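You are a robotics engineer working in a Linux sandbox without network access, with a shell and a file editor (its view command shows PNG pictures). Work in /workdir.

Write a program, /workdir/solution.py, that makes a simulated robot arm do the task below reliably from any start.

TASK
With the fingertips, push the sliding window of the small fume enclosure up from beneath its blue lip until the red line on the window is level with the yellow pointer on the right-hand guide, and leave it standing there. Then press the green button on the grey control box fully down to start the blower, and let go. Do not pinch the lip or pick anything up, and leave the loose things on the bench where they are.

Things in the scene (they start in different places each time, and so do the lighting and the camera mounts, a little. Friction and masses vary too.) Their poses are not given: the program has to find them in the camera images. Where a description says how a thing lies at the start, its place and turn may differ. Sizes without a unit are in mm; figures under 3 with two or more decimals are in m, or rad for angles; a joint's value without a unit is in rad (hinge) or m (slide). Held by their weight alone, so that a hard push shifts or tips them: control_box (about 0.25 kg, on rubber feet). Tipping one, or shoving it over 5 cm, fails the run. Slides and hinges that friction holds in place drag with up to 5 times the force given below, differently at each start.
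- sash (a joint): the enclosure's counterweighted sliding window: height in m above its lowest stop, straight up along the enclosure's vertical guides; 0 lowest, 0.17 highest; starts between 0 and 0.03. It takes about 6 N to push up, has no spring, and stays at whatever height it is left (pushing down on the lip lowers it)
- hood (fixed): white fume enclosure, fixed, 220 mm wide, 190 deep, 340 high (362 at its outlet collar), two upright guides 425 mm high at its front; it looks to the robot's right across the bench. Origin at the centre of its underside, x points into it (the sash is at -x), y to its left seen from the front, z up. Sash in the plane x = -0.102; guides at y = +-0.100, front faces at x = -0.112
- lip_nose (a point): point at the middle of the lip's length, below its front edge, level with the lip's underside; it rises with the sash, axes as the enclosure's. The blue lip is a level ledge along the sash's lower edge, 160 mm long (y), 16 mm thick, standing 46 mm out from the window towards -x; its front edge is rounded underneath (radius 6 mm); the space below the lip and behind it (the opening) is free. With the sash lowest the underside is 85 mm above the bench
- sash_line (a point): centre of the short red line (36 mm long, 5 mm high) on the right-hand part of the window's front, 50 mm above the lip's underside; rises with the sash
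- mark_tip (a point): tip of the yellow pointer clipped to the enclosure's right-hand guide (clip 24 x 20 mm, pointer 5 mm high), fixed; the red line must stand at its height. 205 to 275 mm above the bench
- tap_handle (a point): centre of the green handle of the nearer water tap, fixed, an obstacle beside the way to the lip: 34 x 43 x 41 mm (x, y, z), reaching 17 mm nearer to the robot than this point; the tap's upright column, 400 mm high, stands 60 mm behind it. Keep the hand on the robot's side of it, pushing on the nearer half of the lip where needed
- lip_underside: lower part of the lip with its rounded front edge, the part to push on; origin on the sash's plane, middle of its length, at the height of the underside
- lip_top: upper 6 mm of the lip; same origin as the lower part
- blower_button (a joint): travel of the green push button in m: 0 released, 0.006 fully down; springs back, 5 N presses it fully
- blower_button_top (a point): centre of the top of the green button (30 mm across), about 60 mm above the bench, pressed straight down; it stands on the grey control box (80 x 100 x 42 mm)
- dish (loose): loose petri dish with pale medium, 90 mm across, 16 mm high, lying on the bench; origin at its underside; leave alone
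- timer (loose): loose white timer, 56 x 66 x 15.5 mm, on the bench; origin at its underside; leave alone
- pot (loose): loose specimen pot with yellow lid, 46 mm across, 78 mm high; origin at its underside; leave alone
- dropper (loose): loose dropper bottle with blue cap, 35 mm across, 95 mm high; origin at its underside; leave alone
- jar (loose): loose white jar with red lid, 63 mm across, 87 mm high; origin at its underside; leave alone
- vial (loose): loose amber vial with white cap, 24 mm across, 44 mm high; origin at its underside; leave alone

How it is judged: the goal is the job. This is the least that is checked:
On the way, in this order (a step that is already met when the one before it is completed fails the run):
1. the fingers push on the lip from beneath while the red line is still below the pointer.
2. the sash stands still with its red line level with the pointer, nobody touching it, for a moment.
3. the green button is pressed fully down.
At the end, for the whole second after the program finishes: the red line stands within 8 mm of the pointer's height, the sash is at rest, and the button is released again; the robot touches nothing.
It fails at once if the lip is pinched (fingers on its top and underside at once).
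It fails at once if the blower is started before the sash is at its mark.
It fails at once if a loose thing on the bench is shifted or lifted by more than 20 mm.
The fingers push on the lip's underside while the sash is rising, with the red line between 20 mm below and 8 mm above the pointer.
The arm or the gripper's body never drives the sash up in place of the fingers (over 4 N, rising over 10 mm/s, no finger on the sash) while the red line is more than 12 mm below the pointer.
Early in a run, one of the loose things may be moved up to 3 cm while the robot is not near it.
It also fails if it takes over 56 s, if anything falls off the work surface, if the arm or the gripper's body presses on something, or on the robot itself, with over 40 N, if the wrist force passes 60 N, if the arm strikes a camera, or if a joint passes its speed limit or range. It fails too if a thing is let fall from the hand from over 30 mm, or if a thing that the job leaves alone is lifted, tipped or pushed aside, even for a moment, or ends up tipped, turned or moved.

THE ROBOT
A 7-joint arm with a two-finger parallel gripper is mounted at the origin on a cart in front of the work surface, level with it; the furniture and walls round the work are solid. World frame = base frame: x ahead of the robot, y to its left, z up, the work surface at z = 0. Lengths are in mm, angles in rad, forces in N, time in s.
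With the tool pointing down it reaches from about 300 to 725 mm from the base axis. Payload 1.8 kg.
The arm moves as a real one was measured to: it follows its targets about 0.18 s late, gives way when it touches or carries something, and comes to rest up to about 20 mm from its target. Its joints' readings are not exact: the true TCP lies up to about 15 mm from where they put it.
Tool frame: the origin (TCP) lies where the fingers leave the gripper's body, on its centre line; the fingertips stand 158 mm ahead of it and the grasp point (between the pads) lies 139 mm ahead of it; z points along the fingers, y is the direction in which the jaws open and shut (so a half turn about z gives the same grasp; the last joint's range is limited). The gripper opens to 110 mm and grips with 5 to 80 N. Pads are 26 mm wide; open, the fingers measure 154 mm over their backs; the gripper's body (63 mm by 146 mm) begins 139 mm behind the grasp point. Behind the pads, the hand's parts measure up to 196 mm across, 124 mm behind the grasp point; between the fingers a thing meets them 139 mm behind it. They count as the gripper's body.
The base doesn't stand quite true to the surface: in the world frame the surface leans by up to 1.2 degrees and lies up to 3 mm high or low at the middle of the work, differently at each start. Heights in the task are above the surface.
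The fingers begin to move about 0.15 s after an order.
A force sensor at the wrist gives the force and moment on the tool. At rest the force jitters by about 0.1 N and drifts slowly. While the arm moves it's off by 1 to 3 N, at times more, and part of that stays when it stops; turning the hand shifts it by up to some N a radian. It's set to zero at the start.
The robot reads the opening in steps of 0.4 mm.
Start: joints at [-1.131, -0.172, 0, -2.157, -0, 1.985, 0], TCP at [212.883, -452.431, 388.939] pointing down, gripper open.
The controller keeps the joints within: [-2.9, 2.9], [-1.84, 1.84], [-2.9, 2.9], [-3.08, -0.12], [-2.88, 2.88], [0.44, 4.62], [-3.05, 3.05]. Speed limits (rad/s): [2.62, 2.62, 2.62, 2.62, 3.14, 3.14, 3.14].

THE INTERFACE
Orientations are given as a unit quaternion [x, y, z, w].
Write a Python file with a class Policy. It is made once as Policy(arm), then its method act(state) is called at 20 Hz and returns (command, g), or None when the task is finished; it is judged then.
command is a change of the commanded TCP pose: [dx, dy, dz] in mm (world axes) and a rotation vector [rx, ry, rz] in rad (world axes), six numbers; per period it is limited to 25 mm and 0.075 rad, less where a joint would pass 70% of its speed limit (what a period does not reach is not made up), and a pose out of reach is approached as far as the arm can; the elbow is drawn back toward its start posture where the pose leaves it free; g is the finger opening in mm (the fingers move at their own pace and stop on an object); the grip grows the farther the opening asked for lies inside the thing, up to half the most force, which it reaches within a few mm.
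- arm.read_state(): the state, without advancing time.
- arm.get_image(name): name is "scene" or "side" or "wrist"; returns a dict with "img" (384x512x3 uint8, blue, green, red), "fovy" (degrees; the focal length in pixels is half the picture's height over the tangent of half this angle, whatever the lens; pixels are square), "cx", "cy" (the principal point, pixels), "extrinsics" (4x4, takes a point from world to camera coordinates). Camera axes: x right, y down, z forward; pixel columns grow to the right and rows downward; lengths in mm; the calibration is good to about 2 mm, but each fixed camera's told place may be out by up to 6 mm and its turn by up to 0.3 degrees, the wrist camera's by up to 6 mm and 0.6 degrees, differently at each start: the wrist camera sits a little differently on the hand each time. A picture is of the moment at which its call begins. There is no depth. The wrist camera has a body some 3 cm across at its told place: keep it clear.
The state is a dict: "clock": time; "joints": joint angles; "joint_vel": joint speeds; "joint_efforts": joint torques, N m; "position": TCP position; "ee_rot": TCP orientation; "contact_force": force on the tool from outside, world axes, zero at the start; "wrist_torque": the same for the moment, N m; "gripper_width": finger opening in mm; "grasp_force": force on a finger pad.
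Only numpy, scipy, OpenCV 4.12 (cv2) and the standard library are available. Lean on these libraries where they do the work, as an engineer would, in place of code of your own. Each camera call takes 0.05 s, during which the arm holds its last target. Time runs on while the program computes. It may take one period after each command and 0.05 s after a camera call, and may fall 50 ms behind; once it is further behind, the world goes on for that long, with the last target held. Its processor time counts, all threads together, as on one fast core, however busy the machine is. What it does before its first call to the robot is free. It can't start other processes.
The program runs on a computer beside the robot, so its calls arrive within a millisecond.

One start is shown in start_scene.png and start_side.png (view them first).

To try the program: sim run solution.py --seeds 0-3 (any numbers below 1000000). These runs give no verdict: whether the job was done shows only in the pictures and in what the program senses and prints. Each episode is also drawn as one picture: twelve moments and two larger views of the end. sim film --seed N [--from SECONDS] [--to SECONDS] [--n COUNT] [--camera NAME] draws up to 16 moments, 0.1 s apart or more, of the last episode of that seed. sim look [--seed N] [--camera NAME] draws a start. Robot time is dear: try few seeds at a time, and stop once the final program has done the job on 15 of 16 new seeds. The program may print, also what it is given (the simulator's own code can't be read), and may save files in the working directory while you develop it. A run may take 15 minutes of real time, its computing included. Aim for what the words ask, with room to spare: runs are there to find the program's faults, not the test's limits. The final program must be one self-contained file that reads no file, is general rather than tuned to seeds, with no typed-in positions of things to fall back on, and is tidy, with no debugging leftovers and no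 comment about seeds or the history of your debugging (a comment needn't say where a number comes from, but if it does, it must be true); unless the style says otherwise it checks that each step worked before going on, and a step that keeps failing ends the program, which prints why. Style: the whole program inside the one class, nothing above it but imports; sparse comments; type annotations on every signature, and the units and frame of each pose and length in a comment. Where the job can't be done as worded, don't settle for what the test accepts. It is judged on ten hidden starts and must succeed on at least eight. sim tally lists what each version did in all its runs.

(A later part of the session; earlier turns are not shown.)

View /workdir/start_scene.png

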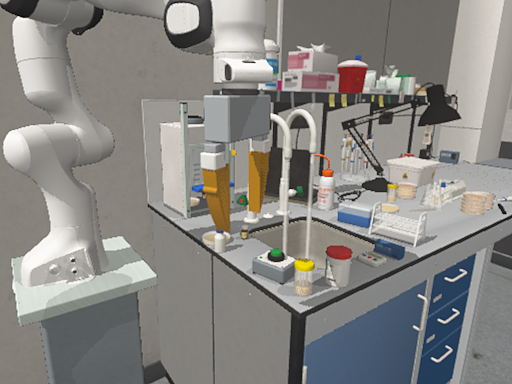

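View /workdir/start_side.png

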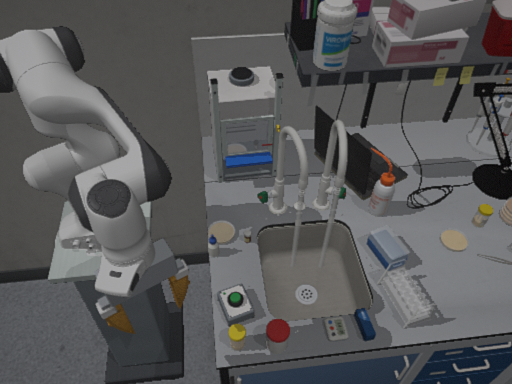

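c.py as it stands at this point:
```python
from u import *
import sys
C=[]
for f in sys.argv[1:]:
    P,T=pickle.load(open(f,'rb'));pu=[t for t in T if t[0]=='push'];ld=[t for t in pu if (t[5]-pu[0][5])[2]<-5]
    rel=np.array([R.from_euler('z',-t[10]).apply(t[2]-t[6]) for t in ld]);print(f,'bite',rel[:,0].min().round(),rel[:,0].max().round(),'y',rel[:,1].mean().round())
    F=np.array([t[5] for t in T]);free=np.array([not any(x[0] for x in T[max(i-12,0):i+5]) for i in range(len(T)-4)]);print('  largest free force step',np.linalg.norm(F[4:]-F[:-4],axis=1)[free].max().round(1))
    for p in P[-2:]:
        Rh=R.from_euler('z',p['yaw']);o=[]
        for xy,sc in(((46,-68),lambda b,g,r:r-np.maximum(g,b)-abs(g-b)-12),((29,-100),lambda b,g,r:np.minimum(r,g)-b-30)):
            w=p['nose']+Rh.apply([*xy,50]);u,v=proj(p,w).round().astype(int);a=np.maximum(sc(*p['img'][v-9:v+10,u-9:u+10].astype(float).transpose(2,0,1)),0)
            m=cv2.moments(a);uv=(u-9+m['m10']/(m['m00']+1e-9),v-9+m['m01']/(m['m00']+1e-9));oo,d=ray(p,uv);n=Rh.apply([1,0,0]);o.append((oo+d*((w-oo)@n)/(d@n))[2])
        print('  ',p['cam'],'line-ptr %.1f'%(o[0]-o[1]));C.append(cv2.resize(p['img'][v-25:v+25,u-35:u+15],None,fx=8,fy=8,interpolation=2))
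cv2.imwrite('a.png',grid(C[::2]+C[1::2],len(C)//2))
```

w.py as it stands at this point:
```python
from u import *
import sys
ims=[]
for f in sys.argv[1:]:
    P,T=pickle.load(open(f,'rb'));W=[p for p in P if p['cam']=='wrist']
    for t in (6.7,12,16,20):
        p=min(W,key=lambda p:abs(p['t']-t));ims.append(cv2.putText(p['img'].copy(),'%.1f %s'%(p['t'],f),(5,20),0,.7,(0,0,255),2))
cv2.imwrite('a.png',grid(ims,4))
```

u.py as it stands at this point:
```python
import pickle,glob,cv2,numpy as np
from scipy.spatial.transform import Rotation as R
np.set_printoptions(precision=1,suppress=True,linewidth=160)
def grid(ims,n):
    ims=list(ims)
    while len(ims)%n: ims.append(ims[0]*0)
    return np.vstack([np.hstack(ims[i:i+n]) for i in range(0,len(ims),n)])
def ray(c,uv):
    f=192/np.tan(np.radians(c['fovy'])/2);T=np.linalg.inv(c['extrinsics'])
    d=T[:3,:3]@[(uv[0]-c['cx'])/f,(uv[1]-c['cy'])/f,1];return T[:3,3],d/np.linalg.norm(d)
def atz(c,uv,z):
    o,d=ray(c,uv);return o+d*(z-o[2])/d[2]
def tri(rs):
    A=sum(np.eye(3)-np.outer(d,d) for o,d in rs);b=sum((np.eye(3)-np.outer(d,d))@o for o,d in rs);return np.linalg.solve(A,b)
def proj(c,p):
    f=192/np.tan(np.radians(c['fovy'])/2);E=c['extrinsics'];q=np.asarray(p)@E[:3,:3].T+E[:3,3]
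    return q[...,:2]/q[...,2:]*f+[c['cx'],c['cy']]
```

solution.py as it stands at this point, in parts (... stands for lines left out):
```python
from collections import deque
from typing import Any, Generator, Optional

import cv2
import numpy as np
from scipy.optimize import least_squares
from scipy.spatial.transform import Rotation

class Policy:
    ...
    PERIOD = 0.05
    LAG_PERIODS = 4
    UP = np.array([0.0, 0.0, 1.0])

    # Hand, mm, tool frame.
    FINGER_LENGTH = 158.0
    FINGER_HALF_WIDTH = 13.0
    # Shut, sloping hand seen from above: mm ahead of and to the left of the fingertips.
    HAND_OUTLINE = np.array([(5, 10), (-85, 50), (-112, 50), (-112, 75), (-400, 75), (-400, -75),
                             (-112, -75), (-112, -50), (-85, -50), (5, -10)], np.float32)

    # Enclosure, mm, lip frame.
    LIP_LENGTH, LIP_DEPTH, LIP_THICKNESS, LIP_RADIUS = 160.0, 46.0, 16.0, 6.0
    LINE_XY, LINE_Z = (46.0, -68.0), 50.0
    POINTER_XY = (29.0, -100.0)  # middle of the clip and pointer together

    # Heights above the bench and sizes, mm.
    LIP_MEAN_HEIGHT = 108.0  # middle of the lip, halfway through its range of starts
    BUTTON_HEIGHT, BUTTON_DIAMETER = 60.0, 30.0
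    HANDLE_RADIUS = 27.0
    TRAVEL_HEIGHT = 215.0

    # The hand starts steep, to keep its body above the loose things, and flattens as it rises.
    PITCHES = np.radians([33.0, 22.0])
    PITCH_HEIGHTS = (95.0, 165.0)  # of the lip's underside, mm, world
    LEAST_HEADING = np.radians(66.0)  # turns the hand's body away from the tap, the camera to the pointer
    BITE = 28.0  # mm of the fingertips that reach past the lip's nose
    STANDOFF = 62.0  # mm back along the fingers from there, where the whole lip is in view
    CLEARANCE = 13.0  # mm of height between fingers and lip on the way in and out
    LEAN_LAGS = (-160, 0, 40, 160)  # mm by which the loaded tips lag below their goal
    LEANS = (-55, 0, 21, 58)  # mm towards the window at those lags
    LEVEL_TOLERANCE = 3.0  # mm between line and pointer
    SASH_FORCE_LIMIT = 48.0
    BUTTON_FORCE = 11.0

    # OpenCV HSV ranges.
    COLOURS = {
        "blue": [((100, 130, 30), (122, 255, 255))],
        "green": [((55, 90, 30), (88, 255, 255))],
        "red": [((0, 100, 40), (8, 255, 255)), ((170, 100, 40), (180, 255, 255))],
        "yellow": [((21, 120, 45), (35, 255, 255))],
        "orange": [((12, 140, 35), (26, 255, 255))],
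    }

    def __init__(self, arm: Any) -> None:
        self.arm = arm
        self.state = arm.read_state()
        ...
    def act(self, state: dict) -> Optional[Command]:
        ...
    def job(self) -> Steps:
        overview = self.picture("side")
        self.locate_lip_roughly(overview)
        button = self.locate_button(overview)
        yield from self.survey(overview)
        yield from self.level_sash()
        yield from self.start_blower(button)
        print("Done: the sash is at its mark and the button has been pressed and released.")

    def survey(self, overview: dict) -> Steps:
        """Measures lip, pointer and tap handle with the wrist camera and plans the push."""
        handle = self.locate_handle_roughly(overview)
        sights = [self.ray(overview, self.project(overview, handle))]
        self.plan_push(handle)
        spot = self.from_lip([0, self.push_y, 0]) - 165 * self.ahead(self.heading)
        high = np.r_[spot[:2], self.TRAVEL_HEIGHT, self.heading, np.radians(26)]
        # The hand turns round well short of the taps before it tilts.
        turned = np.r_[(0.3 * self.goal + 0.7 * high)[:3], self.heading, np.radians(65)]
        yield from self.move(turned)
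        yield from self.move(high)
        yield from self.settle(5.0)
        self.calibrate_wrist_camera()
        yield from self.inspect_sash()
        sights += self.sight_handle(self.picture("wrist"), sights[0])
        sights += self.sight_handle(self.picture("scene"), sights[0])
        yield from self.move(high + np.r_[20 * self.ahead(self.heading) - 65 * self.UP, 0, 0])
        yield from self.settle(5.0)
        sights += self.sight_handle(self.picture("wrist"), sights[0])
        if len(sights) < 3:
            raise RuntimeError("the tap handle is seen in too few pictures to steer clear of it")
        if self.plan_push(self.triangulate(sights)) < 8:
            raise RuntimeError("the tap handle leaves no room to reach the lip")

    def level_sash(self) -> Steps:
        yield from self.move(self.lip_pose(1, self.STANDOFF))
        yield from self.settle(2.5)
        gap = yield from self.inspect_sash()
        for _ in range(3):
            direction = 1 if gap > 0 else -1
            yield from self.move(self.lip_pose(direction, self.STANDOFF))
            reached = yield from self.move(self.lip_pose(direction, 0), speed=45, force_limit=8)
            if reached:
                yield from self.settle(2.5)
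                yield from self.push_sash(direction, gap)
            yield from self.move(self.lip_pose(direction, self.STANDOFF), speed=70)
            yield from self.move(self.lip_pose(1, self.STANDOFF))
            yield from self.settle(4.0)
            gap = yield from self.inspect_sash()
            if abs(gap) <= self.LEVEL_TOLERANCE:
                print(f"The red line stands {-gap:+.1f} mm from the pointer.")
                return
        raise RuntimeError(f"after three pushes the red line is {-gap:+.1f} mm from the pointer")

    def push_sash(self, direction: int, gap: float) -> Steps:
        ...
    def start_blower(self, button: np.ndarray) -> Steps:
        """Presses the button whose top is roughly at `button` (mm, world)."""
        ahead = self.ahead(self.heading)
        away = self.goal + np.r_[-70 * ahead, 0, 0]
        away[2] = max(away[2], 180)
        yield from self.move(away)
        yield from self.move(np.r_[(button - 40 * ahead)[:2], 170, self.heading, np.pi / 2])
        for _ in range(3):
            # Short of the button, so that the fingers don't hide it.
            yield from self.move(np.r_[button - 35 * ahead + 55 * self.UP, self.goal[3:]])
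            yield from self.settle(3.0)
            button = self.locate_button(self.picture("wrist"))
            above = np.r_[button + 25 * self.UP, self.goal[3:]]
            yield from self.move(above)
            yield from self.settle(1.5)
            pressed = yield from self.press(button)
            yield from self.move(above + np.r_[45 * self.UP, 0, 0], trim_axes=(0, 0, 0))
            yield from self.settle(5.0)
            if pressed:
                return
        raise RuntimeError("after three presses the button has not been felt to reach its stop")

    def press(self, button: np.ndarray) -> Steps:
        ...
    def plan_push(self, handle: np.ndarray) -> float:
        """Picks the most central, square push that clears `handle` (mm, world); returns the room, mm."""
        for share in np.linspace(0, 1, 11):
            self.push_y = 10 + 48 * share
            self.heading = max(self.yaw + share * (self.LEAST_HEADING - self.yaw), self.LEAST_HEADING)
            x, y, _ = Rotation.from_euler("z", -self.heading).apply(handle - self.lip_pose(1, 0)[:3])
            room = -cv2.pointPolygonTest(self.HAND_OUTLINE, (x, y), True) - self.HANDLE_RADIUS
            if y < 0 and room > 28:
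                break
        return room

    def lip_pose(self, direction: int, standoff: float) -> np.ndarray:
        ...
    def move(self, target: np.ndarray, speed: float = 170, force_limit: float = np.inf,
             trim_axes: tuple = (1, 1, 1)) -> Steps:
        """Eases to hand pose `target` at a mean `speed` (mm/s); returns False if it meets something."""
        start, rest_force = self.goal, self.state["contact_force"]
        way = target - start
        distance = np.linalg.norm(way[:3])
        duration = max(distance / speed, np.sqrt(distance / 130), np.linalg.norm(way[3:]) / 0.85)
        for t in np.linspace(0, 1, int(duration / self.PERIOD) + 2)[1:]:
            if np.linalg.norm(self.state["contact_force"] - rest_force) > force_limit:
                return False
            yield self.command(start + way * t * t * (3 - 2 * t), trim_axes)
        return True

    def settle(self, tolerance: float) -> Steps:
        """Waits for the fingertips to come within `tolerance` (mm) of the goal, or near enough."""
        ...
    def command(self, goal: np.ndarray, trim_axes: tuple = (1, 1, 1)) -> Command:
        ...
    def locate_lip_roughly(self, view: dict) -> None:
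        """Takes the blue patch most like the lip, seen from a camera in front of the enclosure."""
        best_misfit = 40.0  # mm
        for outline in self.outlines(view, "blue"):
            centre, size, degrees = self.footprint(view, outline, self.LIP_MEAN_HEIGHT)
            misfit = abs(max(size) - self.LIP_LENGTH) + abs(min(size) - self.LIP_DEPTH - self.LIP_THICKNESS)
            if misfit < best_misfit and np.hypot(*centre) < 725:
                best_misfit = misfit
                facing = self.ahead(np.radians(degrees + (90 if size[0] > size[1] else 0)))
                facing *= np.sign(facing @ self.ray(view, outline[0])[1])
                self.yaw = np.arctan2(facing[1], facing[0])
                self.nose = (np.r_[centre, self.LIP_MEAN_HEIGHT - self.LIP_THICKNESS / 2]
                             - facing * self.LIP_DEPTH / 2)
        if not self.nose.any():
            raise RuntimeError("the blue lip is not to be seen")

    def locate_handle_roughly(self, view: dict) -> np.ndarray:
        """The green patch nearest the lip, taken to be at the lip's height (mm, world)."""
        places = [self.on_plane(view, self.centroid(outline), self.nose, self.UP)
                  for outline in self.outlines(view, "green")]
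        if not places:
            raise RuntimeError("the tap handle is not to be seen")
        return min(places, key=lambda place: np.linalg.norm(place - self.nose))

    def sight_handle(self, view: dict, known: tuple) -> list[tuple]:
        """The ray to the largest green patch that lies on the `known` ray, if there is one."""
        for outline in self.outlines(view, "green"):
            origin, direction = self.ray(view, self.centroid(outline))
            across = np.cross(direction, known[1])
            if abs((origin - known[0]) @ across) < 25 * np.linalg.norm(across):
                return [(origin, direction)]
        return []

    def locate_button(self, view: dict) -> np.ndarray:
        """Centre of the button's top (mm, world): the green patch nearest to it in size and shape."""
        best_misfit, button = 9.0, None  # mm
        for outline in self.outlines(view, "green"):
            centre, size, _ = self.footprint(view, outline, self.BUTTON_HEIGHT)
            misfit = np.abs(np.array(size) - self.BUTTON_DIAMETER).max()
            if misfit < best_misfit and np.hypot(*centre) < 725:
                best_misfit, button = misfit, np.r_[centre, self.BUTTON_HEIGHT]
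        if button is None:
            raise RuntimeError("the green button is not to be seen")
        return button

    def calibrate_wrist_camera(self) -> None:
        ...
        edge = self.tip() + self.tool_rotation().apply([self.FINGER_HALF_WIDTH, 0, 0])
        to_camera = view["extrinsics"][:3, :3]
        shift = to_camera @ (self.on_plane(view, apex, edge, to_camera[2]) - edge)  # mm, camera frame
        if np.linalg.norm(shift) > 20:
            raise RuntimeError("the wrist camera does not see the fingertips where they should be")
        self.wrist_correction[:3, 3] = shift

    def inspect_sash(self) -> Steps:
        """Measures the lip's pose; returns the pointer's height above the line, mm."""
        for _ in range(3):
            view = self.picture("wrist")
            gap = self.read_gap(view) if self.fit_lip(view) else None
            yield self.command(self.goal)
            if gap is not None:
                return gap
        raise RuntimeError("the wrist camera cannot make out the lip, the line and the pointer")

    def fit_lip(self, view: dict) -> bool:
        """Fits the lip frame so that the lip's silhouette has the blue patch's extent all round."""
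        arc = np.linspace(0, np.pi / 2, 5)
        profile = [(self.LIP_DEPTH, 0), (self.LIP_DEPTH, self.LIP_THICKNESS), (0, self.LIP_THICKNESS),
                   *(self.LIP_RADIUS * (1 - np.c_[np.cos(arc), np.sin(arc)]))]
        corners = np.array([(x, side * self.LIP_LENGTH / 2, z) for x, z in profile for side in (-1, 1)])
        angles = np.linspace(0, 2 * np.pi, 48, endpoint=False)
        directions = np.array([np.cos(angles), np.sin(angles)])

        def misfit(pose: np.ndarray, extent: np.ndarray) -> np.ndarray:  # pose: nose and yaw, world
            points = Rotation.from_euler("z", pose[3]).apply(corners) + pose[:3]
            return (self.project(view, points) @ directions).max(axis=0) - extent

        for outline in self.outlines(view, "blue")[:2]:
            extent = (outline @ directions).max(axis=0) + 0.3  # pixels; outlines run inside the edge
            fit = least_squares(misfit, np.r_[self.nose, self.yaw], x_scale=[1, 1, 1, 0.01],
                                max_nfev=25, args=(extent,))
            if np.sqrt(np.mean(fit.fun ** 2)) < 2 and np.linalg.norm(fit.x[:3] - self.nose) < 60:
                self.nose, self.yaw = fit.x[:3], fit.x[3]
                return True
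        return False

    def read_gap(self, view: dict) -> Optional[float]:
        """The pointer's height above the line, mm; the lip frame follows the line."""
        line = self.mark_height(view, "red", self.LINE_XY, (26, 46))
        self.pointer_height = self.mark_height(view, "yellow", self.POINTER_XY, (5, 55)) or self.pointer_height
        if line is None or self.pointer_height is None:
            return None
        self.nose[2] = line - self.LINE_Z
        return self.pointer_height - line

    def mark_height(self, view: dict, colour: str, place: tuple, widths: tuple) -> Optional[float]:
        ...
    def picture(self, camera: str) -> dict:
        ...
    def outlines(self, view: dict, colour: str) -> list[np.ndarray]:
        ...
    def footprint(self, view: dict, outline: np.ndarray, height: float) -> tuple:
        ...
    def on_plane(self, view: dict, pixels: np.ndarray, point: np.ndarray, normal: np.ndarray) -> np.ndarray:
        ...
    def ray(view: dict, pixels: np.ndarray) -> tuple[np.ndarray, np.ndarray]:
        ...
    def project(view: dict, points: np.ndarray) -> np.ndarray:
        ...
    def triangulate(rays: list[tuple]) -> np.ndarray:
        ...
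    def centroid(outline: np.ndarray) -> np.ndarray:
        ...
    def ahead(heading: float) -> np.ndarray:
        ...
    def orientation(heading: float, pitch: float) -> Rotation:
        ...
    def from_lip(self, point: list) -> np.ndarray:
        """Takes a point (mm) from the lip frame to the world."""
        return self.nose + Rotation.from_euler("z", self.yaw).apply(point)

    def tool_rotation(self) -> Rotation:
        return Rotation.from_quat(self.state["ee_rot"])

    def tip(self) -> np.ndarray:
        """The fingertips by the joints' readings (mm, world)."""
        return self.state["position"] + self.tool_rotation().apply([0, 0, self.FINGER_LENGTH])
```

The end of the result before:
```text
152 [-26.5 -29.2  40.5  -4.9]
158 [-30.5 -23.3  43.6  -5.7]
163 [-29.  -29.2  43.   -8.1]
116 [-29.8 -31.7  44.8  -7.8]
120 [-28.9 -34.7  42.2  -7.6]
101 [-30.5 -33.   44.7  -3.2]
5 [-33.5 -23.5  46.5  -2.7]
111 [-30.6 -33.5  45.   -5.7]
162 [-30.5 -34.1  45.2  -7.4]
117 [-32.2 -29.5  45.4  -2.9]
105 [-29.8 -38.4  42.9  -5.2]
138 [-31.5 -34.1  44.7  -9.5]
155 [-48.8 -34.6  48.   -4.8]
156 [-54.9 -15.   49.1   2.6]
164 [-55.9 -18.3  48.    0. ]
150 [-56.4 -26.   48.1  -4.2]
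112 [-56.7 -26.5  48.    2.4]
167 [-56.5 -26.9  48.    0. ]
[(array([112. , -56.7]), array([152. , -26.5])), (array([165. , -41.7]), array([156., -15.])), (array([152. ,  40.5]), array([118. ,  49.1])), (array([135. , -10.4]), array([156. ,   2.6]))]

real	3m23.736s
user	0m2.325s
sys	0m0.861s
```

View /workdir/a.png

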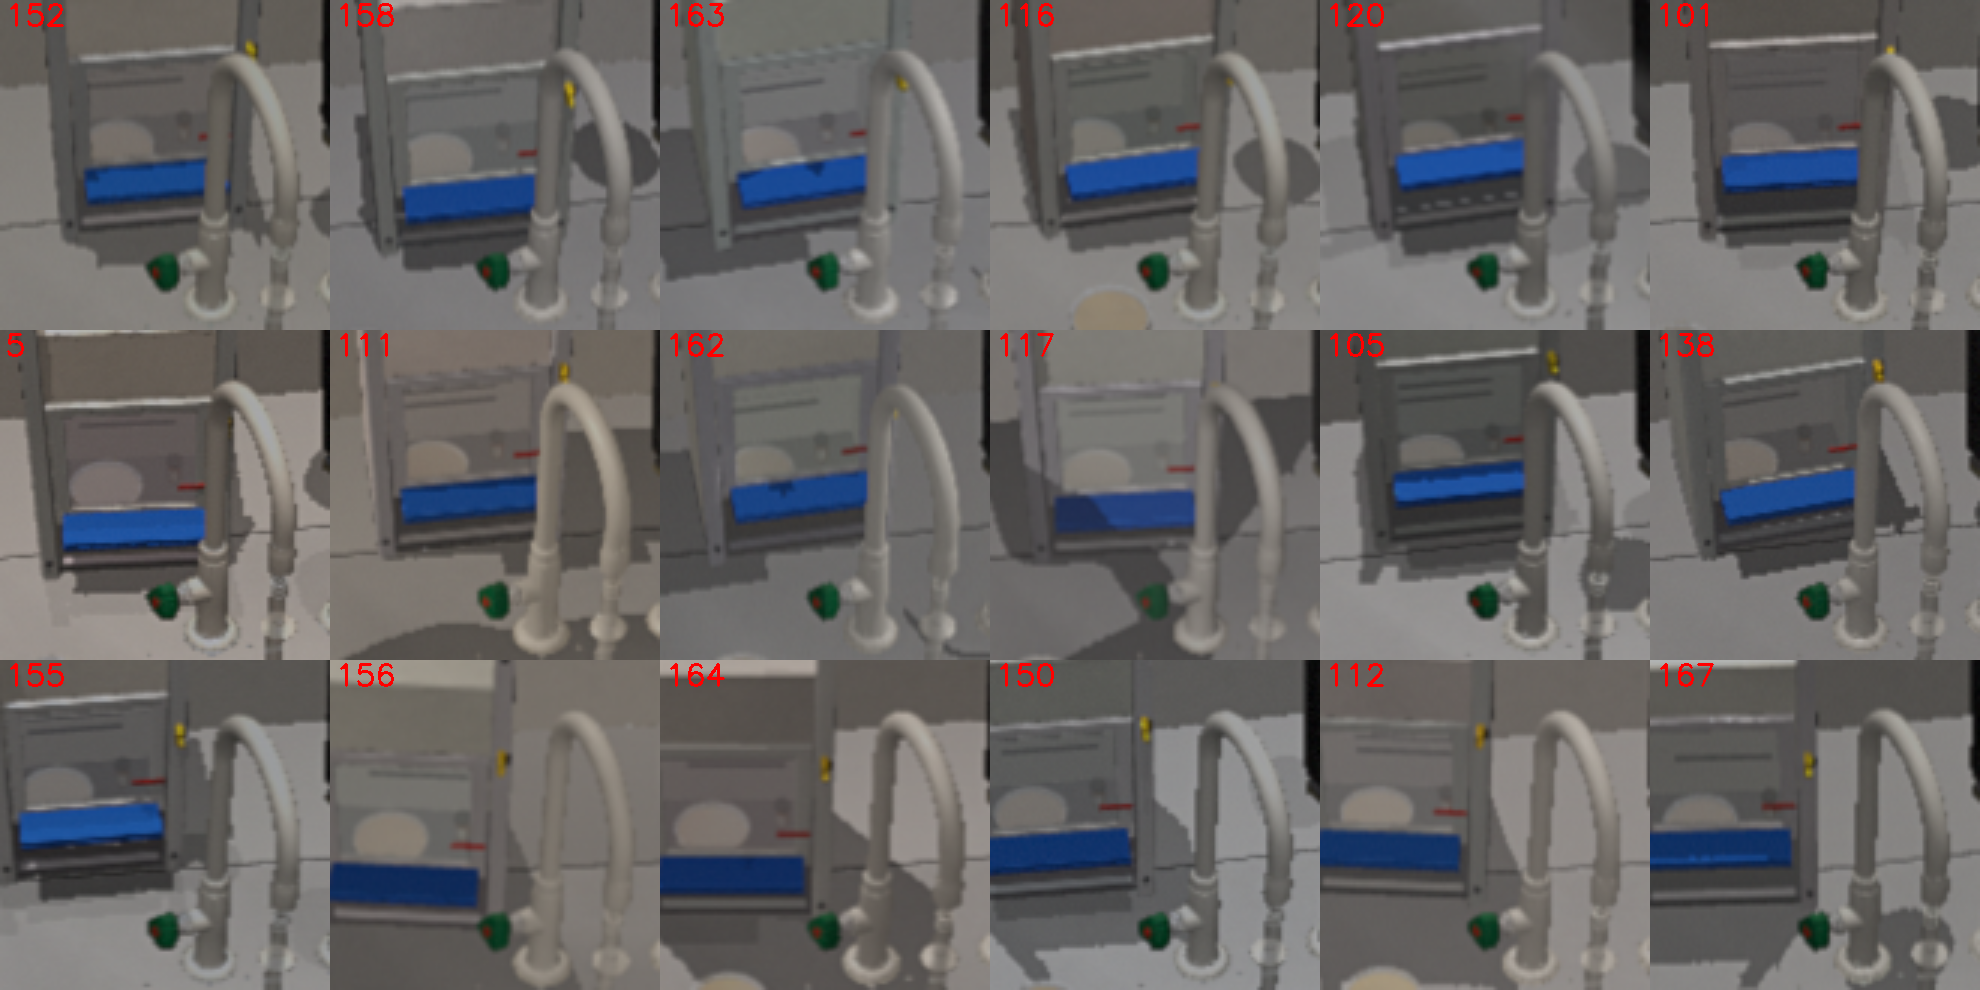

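```bash
cd /workdir; python3 - <<'E'
s=open('solution.py').read()
def rep(a,b):
    global s
    assert s.count(a)==1,a
    s=s.replace(a,b)
rep("best_misfit = 40.0  # mm","best_misfit = 65.0  # mm; the tap may hide one end")
rep("    LEAST_HEADING = np.radians(66.0)  # turns the hand's body away from the tap, the camera to the pointer","    SLANT_HEADING = np.radians(66.0)  # turns the hand's body from the tap, the camera to the pointer")
rep('''np.linspace(0, 1, 11):
            self.push_y = 10 + 48 * share
            self.heading = max(self.yaw + share * (self.LEAST_HEADING - self.yaw), self.LEAST_HEADING)
''','''np.linspace(0, 1.5, 16):
            self.push_y = np.interp(share, (0, 1), (10, 58))
            self.heading = np.interp(share, (0, 1, 1.5), (self.yaw, *self.SLANT_HEADINGS))
''')
rep("    SLANT_HEADING = np.radians(66.0)  # turns the hand's body from the tap, the camera to the pointer","    # Usual and utmost slant, which turns the hand's body from the tap and the camera to the pointer.\n    SLANT_HEADINGS = np.radians([66.0, 58.0])")
open('solution.py','w').write(s)
E
rm d/r*; cat solution.py dbg_tail.py > dbg.py; sim run dbg.py --seeds 152,156,158,163; python3 c.py d/r* | grep -v side; python3 w.py d/r*; sim film --seed 156 --from 8.5 --to 12 --n 4 --camera scene
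```

View /workdir/a.png

```text
seed 152: ran (6.2 s)
  peaks (forces smoothed over 0.04 s; joint_speed as a share of its limit): {'wrist_N': 1.25, 'joint_speed': 0.35}
  printed:
    plan handle [529.5   5.6 100. ] push_y 58.0 head 58 room 24 nose [524.8 110.5 100. ]
    Stopped: the wrist camera cannot make out the lip, the line and the pointer.
    d/r532_122.pkl q7min -2.34 q4min -2.76 cal [ 2.1 -1.9  0. ]
seed 156: ran (33.5 s)
  peaks (forces smoothed over 0.04 s; joint_speed as a share of its limit): {'wrist_N': 16.16, 'joint_speed': 0.39}
  printed:
    plan handle [529.1   1.3 100. ] push_y 10.0 head 82 room 45 nose [431.5  43.9 100. ]
    5.7 inspect [428.3  58.8  80.6] yaw 81.4 ptr 262.6 gap 132.0
    plan handle [524.    6.3  93.5] push_y 10.0 head 81 room 40 nose [428.3  58.8  80.6]
    9.7 inspect [432.8  57.2  84.1] yaw 82.2 ptr 262.6 gap 128.5
    20.7 inspect [431.5  60.2 214.9] yaw 81.8 ptr 264.6 gap -0.3
    The red line stands +0.3 mm from the pointer.
    The button gave 7.3 mm and stopped at 12 N.
    press True [ 411.3 -308.3   60. ] [ 410.3 -308.2   63. ] [-3.1  1.9 11.9]
    Done: the sash is at its mark and the button has been pressed and released.
    d/r509_112.pkl q7min -2.66 q4min -2.52 cal [0.9 1.1 0. ]
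seed 158: ran (32.6 s)
  peaks (forces smoothed over 0.04 s; joint_speed as a share of its limit): {'wrist_N': 14.29, 'joint_speed': 0.37}
  printed:
    plan handle [536.4   5.4 100. ] push_y 58.0 head 66 room 29 nose [520.9  80.6 100. ]
    4.8 inspect [525.2  94.9  77.2] yaw 88.1 ptr 220.7 gap 93.5
    plan handle [530.9  14.6  88. ] push_y 58.0 head 58 room 30 nose [525.2  94.9  77.2]
    8.0 inspect [527.2  95.4  84.5] yaw 88.9 ptr 220.7 gap 86.2
    19.6 inspect [528.1  98.  176. ] yaw 88.1 ptr 225.2 gap -0.8
    The red line stands +0.8 mm from the pointer.
    The button gave 7.2 mm and stopped at 12 N.
    press True [ 440.4 -262.6   60. ] [ 441.6 -264.    63.6] [-3.   2.2 11.7]
    Done: the sash is at its mark and the button has been pressed and released.
    d/r510_121.pkl q7min -2.71 q4min -2.77 cal [ 3.6  2.3 -0. ]
seed 163: ran (32.65 s)
  peaks (forces smoothed over 0.04 s; joint_speed as a share of its limit): {'wrist_N': 16.1, 'joint_speed': 0.35}
  printed:
    plan handle [534.1  17.  100. ] push_y 58.0 head 58 room 25 nose [528.5 123.3 100. ]
    4.5 inspect [540.1 120.3  85.9] yaw 91.3 ptr 220.3 gap 84.5
    plan handle [532.7  11.7  95.8] push_y 58.0 head 58 room 12 nose [540.1 120.3  85.9]
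    8.6 inspect [538.7 114.9  94. ] yaw 92.5 ptr 220.3 gap 76.4
    19.5 inspect [539.8 117.1 176.3] yaw 91.6 ptr 225.7 gap -0.6
    The red line stands +0.6 mm from the pointer.
    The button gave 6.7 mm and stopped at 12 N.
    press True [ 436.9 -286.2   60. ] [ 438.4 -287.2   60.5] [-3.1  2.1 12.1]
    Done: the sash is at its mark and the button has been pressed and released.
    d/r521_137.pkl q7min -2.67 q4min -2.77 cal [-0.3  0.5  0. ]
seed 152 drawn, picture: /workdir/pics/film_24_152.png
seed 156 drawn, picture: /workdir/pics/film_24_156.png
seed 158 drawn, picture: /workdir/pics/film_24_158.png
seed 163 drawn, picture: /workdir/pics/film_24_163.png
4 run
d/r509_112.pkl bite 22.0 29.0 y 6.0
  largest free force step 3.3
   scene line-ptr 1.3
d/r510_121.pkl bite 14.0 20.0 y 46.0
  largest free force step 3.5
   scene line-ptr -0.2
d/r521_137.pkl bite 16.0 21.0 y 45.0
  largest free force step 3.5
   scene line-ptr 0.9
picture: /workdir/pics/part_1_156.png
Traceback (most recent call last):
  File "/workdir/c.py", line 6, in <module>
    rel=np.array([R.from_euler('z',-t[10]).apply(t[2]-t[6]) for t in ld]);print(f,'bite',rel[:,0].min().round(),rel[:,0].max().round(),'y',rel[:,1].mean().round())
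                                                                                         ~~~^^^^^
IndexError: too many indices for array: array is 1-dimensional, but 2 were indexed
```

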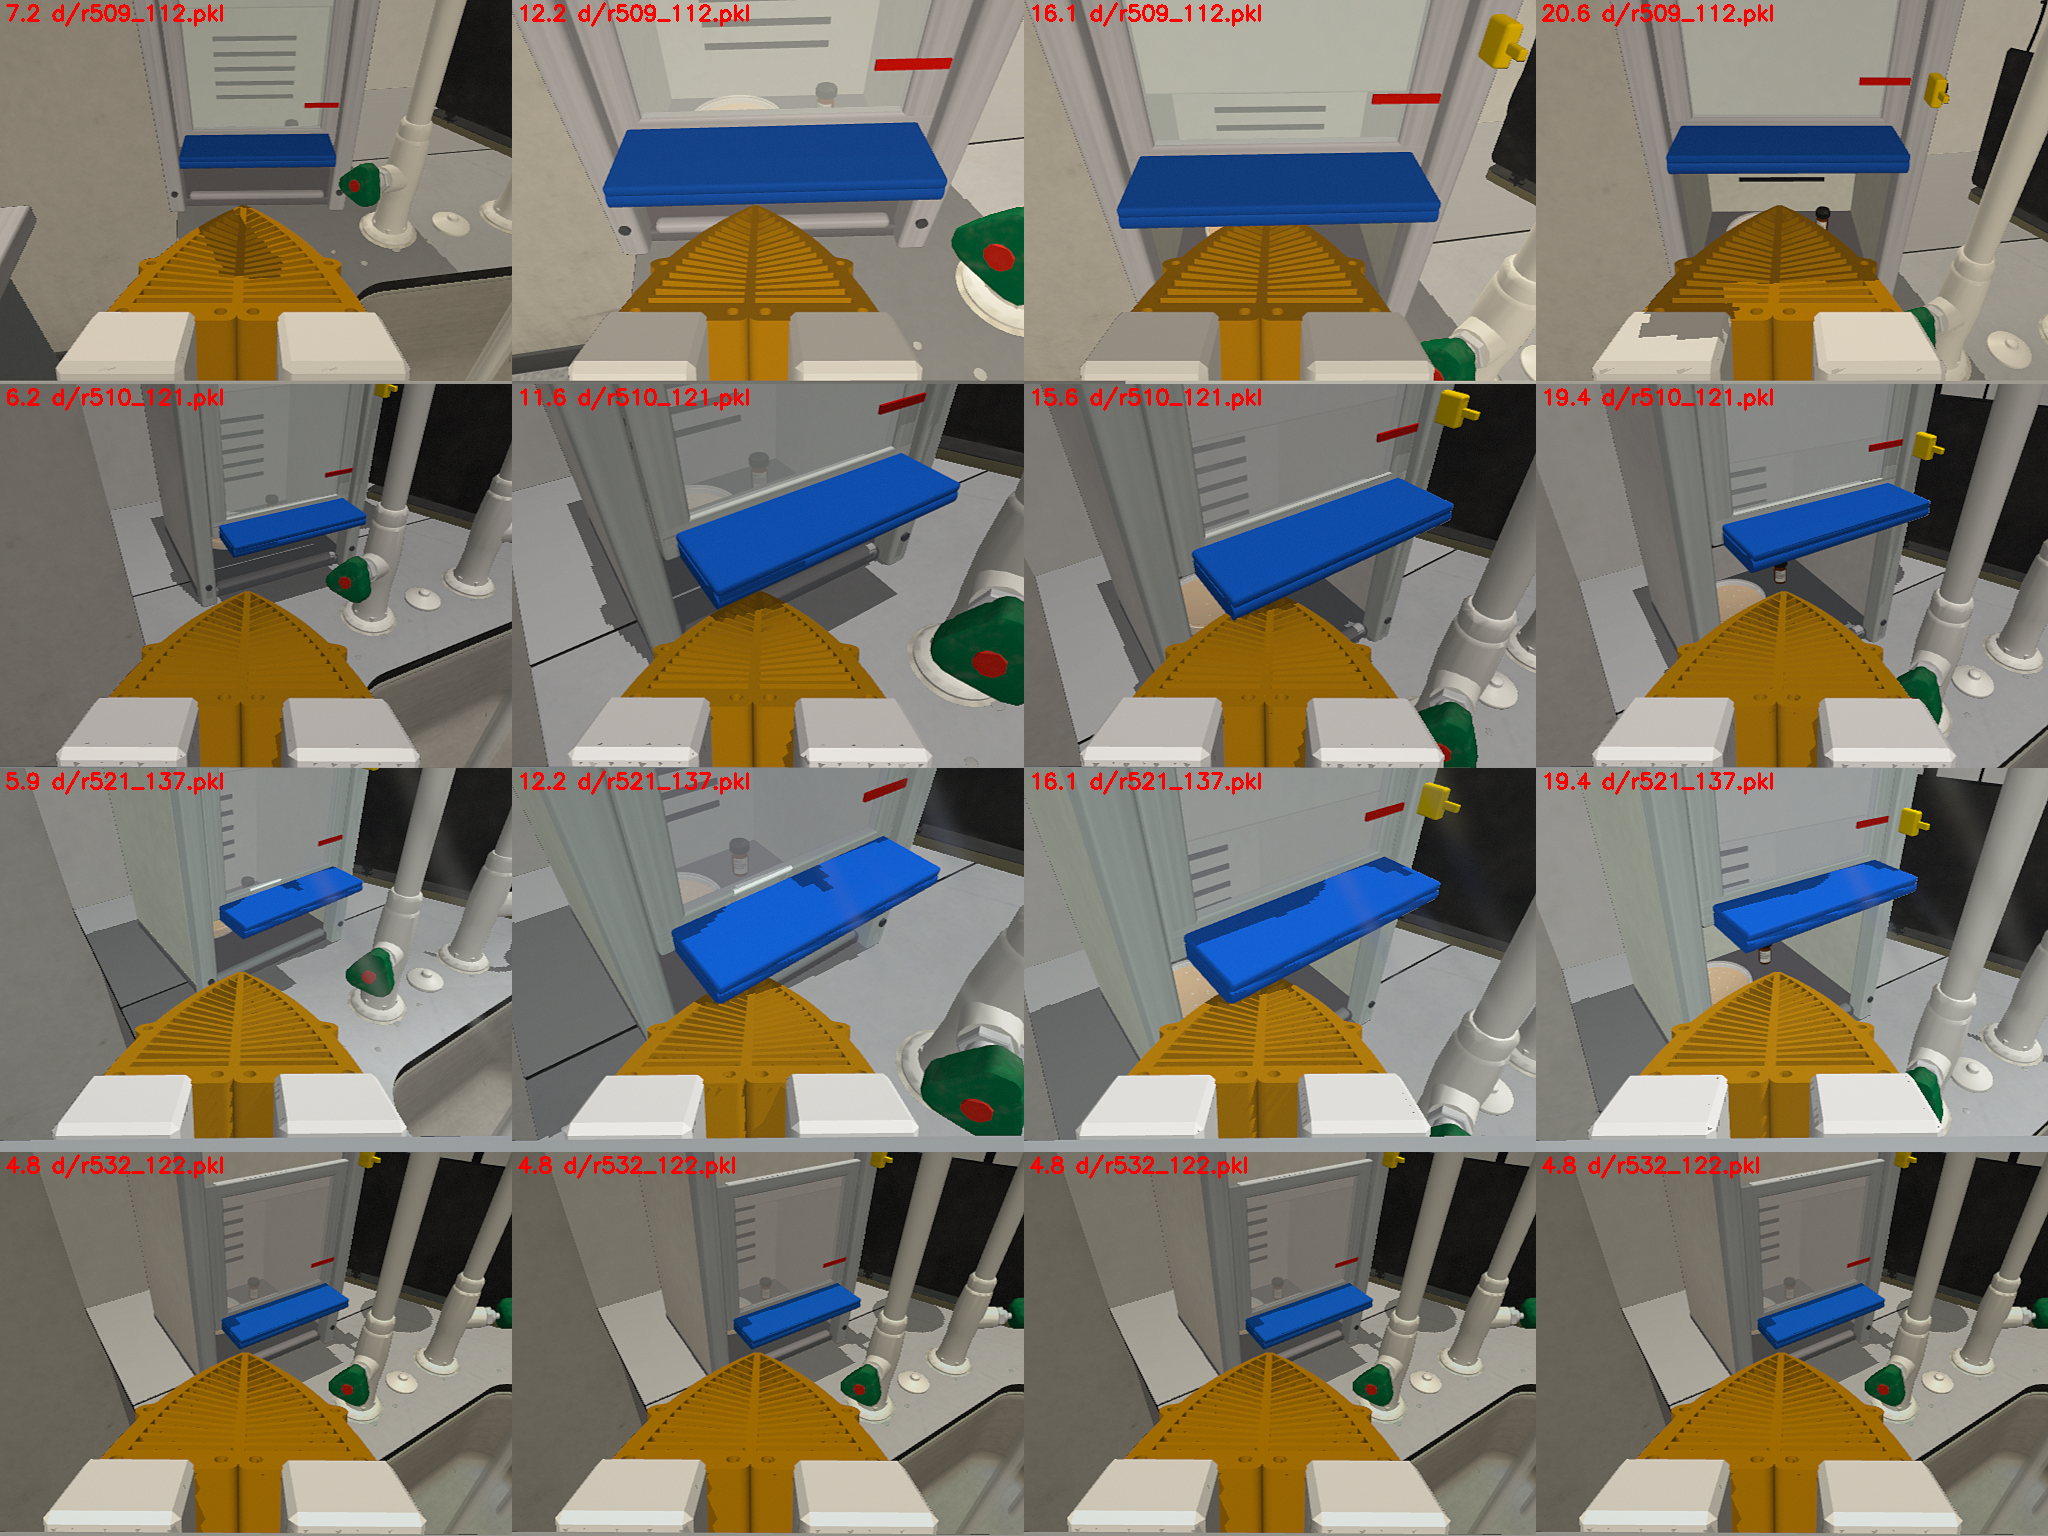

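```bash
cd /workdir; python3 - <<'E'
s=open('solution.py').read()
def rep(a,b):
    global s
    assert s.count(a)==1,a
    s=s.replace(a,b)
a=s.index('        sights = [self.ray(overview');b=s.index('    def level_sash')
s=s[:a]+'''        known = self.ray(overview, self.project(overview, handle))
        self.plan_push(handle)
        spot = self.from_lip([0, self.push_y, 0]) - 165 * self.ahead(self.heading)
        high = np.r_[spot[:2], self.HIGH_LOOK, self.heading, np.radians(24)]
        # The hand turns round well short of the taps before it tilts.
        turned = np.r_[(0.3 * self.goal + 0.7 * high)[:3], self.heading, np.radians(65)]
        yield from self.move(turned)
        yield from self.move(high)
        yield from self.settle(5.0)
        self.calibrate_wrist_camera()
        high_view, scene = self.picture("wrist"), self.picture("scene")
        yield from self.move(np.r_[spot[:2], self.LOW_LOOK, self.heading, np.radians(26)])
        yield from self.settle(5.0)
        yield from self.look(self.fit_lip, "the lip")
        self.pointer_height = self.read_pointer(high_view)
        if self.pointer_height is None:
            yield from self.move(high)
            self.pointer_height = yield from self.look(self.read_pointer, "the pointer")
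        near = yield from self.look(lambda view: self.sight_handle(view, known), "the tap handle")
        across = self.sight_handle(scene, known) or self.sight_handle(high_view, known)
        if across is None:
            raise RuntimeError("the tap handle is seen in too few pictures to steer clear of it")
        if self.plan_push(self.triangulate([known, near, across])) < 8:
            raise RuntimeError("the tap handle leaves no room to reach the lip")

'''+s[b:]
rep("    TRAVEL_HEIGHT = 215.0\n","    HIGH_LOOK, LOW_LOOK = 250.0, 160.0  # of the fingertips, to see the pointer and to see the lip\n")
rep("import Any, Generator","import Any, Callable, Generator")
a=s.index('    def inspect_sash');b=s.index('    def fit_lip')
s=s[:a]+'''    def look(self, measure: Callable[[dict], Any], what: str) -> Steps:
        """Returns what `measure` finds in a wrist picture, backing off for a new view if it finds nothing."""
        for attempt in range(3):
            if attempt:
                yield from self.move(self.goal + np.r_[16 * self.UP - 22 * self.ahead(self.heading), 0, 0])
                yield from self.settle(4.0)
            found = measure(self.picture("wrist"))
            yield self.command(self.goal)
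            if found is not None:
                return found
        raise RuntimeError(f"the wrist camera cannot make out {what}")

    def inspect_sash(self) -> Steps:
        """Measures the lip's pose; returns the pointer's height above the line, mm."""
        return self.look(lambda view: None if self.fit_lip(view) is None else self.read_gap(view),
                         "the lip and the red line")

'''+s[b:]
rep("def fit_lip(self, view: dict) -> bool:","def fit_lip(self, view: dict) -> Optional[np.ndarray]:")
rep("Fits the lip frame so that the lip's silhouette has the blue patch's extent all round.","Fits the lip frame to the blue patch's extent all round; returns the nose (mm, world).")
rep('''                return True
        return False

    def read_gap''','''                return self.nose
        return None

    def read_pointer(self, view: dict) -> Optional[float]:
        """The pointer's height (mm, world)."""
        return self.mark_height(view, "yellow", self.POINTER_XY, (5, 70))

    def read_gap''')
rep('''self.mark_height(view, "yellow", self.POINTER_XY, (5, 55)) or''','self.read_pointer(view) or')
rep("if line is None or self.pointer_height is None:","if line is None:")
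rep("known: tuple) -> list[tuple]:","known: tuple) -> Optional[tuple]:")
rep('''                return [(origin, direction)]
        return []''','''                return origin, direction
        return None''')
rep('''view: dict) -> np.ndarray:
        """Centre of the button''','''view: dict) -> Optional[np.ndarray]:
        """Centre of the button''')
rep('''        if button is None:
            raise RuntimeError("the green button is not to be seen")
        return button''','''        return button''')
rep('''        button = self.locate_button(overview)
''','''        button = self.locate_button(overview)
        if button is None:
            raise RuntimeError("the green button is not to be seen")
''')
rep('button = self.locate_button(self.picture("wrist"))','button = yield from self.look(self.locate_button, "the green button")')
rep('''    # Shut, sloping hand seen from above: mm ahead of and to the left of the fingertips.''','''    # Plan of the shut, sloping hand's lower parts: mm ahead of and to the left of the fingertips.''')
s=s.replace("-112,","-135,")
rep("(100, 130, 30)","(100, 100, 30)");rep("(55, 90, 30)","(55, 65, 30)");rep("(0, 100, 40), (8,","(0, 75, 40), (7,");rep("(170, 100, 40)","(172, 75, 40)");rep("(21, 120, 45)","(21, 105, 45)")
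open('solution.py','w').write(s)
E
cat > m2.py <<'E'
from u import *
from solution import Policy
s=Policy.__new__(Policy);C=[]
def draw(p):
    p['hsv']=cv2.cvtColor(p['img'],cv2.COLOR_BGR2HSV);im=p['img'].copy()
    for c,k in(('blue',(255,255,0)),('green',(0,255,0)),('red',(255,255,255)),('yellow',(255,0,255))):
        for o in s.outlines(p,c): im[o[:,1],o[:,0]]=k
    C.append(im)
P,T=pickle.load(open('d/r521_137.pkl','rb'));W=[p for p in P if p['cam']=='wrist']
draw(P[0]);draw([p for p in P if p['cam']=='scene'][0])
for t in (6,8.5,16,24.5): draw(min(W,key=lambda p:abs(p['t']-t)))
P,T=pickle.load(open('d/r509_112.pkl','rb'));W=[p for p in P if p['cam']=='wrist']
for t in (16,25.5): draw(min(W,key=lambda p:abs(p['t']-t)))
L=pickle.load(open('d/q487_143.pkl','rb'));draw(L[2]['wrist']);draw(L[4]['wrist']);draw(L[2]['scene']);draw(L[0]['side'])
cv2.imwrite('a.png',grid(C,4))
E
python3 m2.py
```

View /workdir/a.png

View /workdir/pics/part_1_156.png

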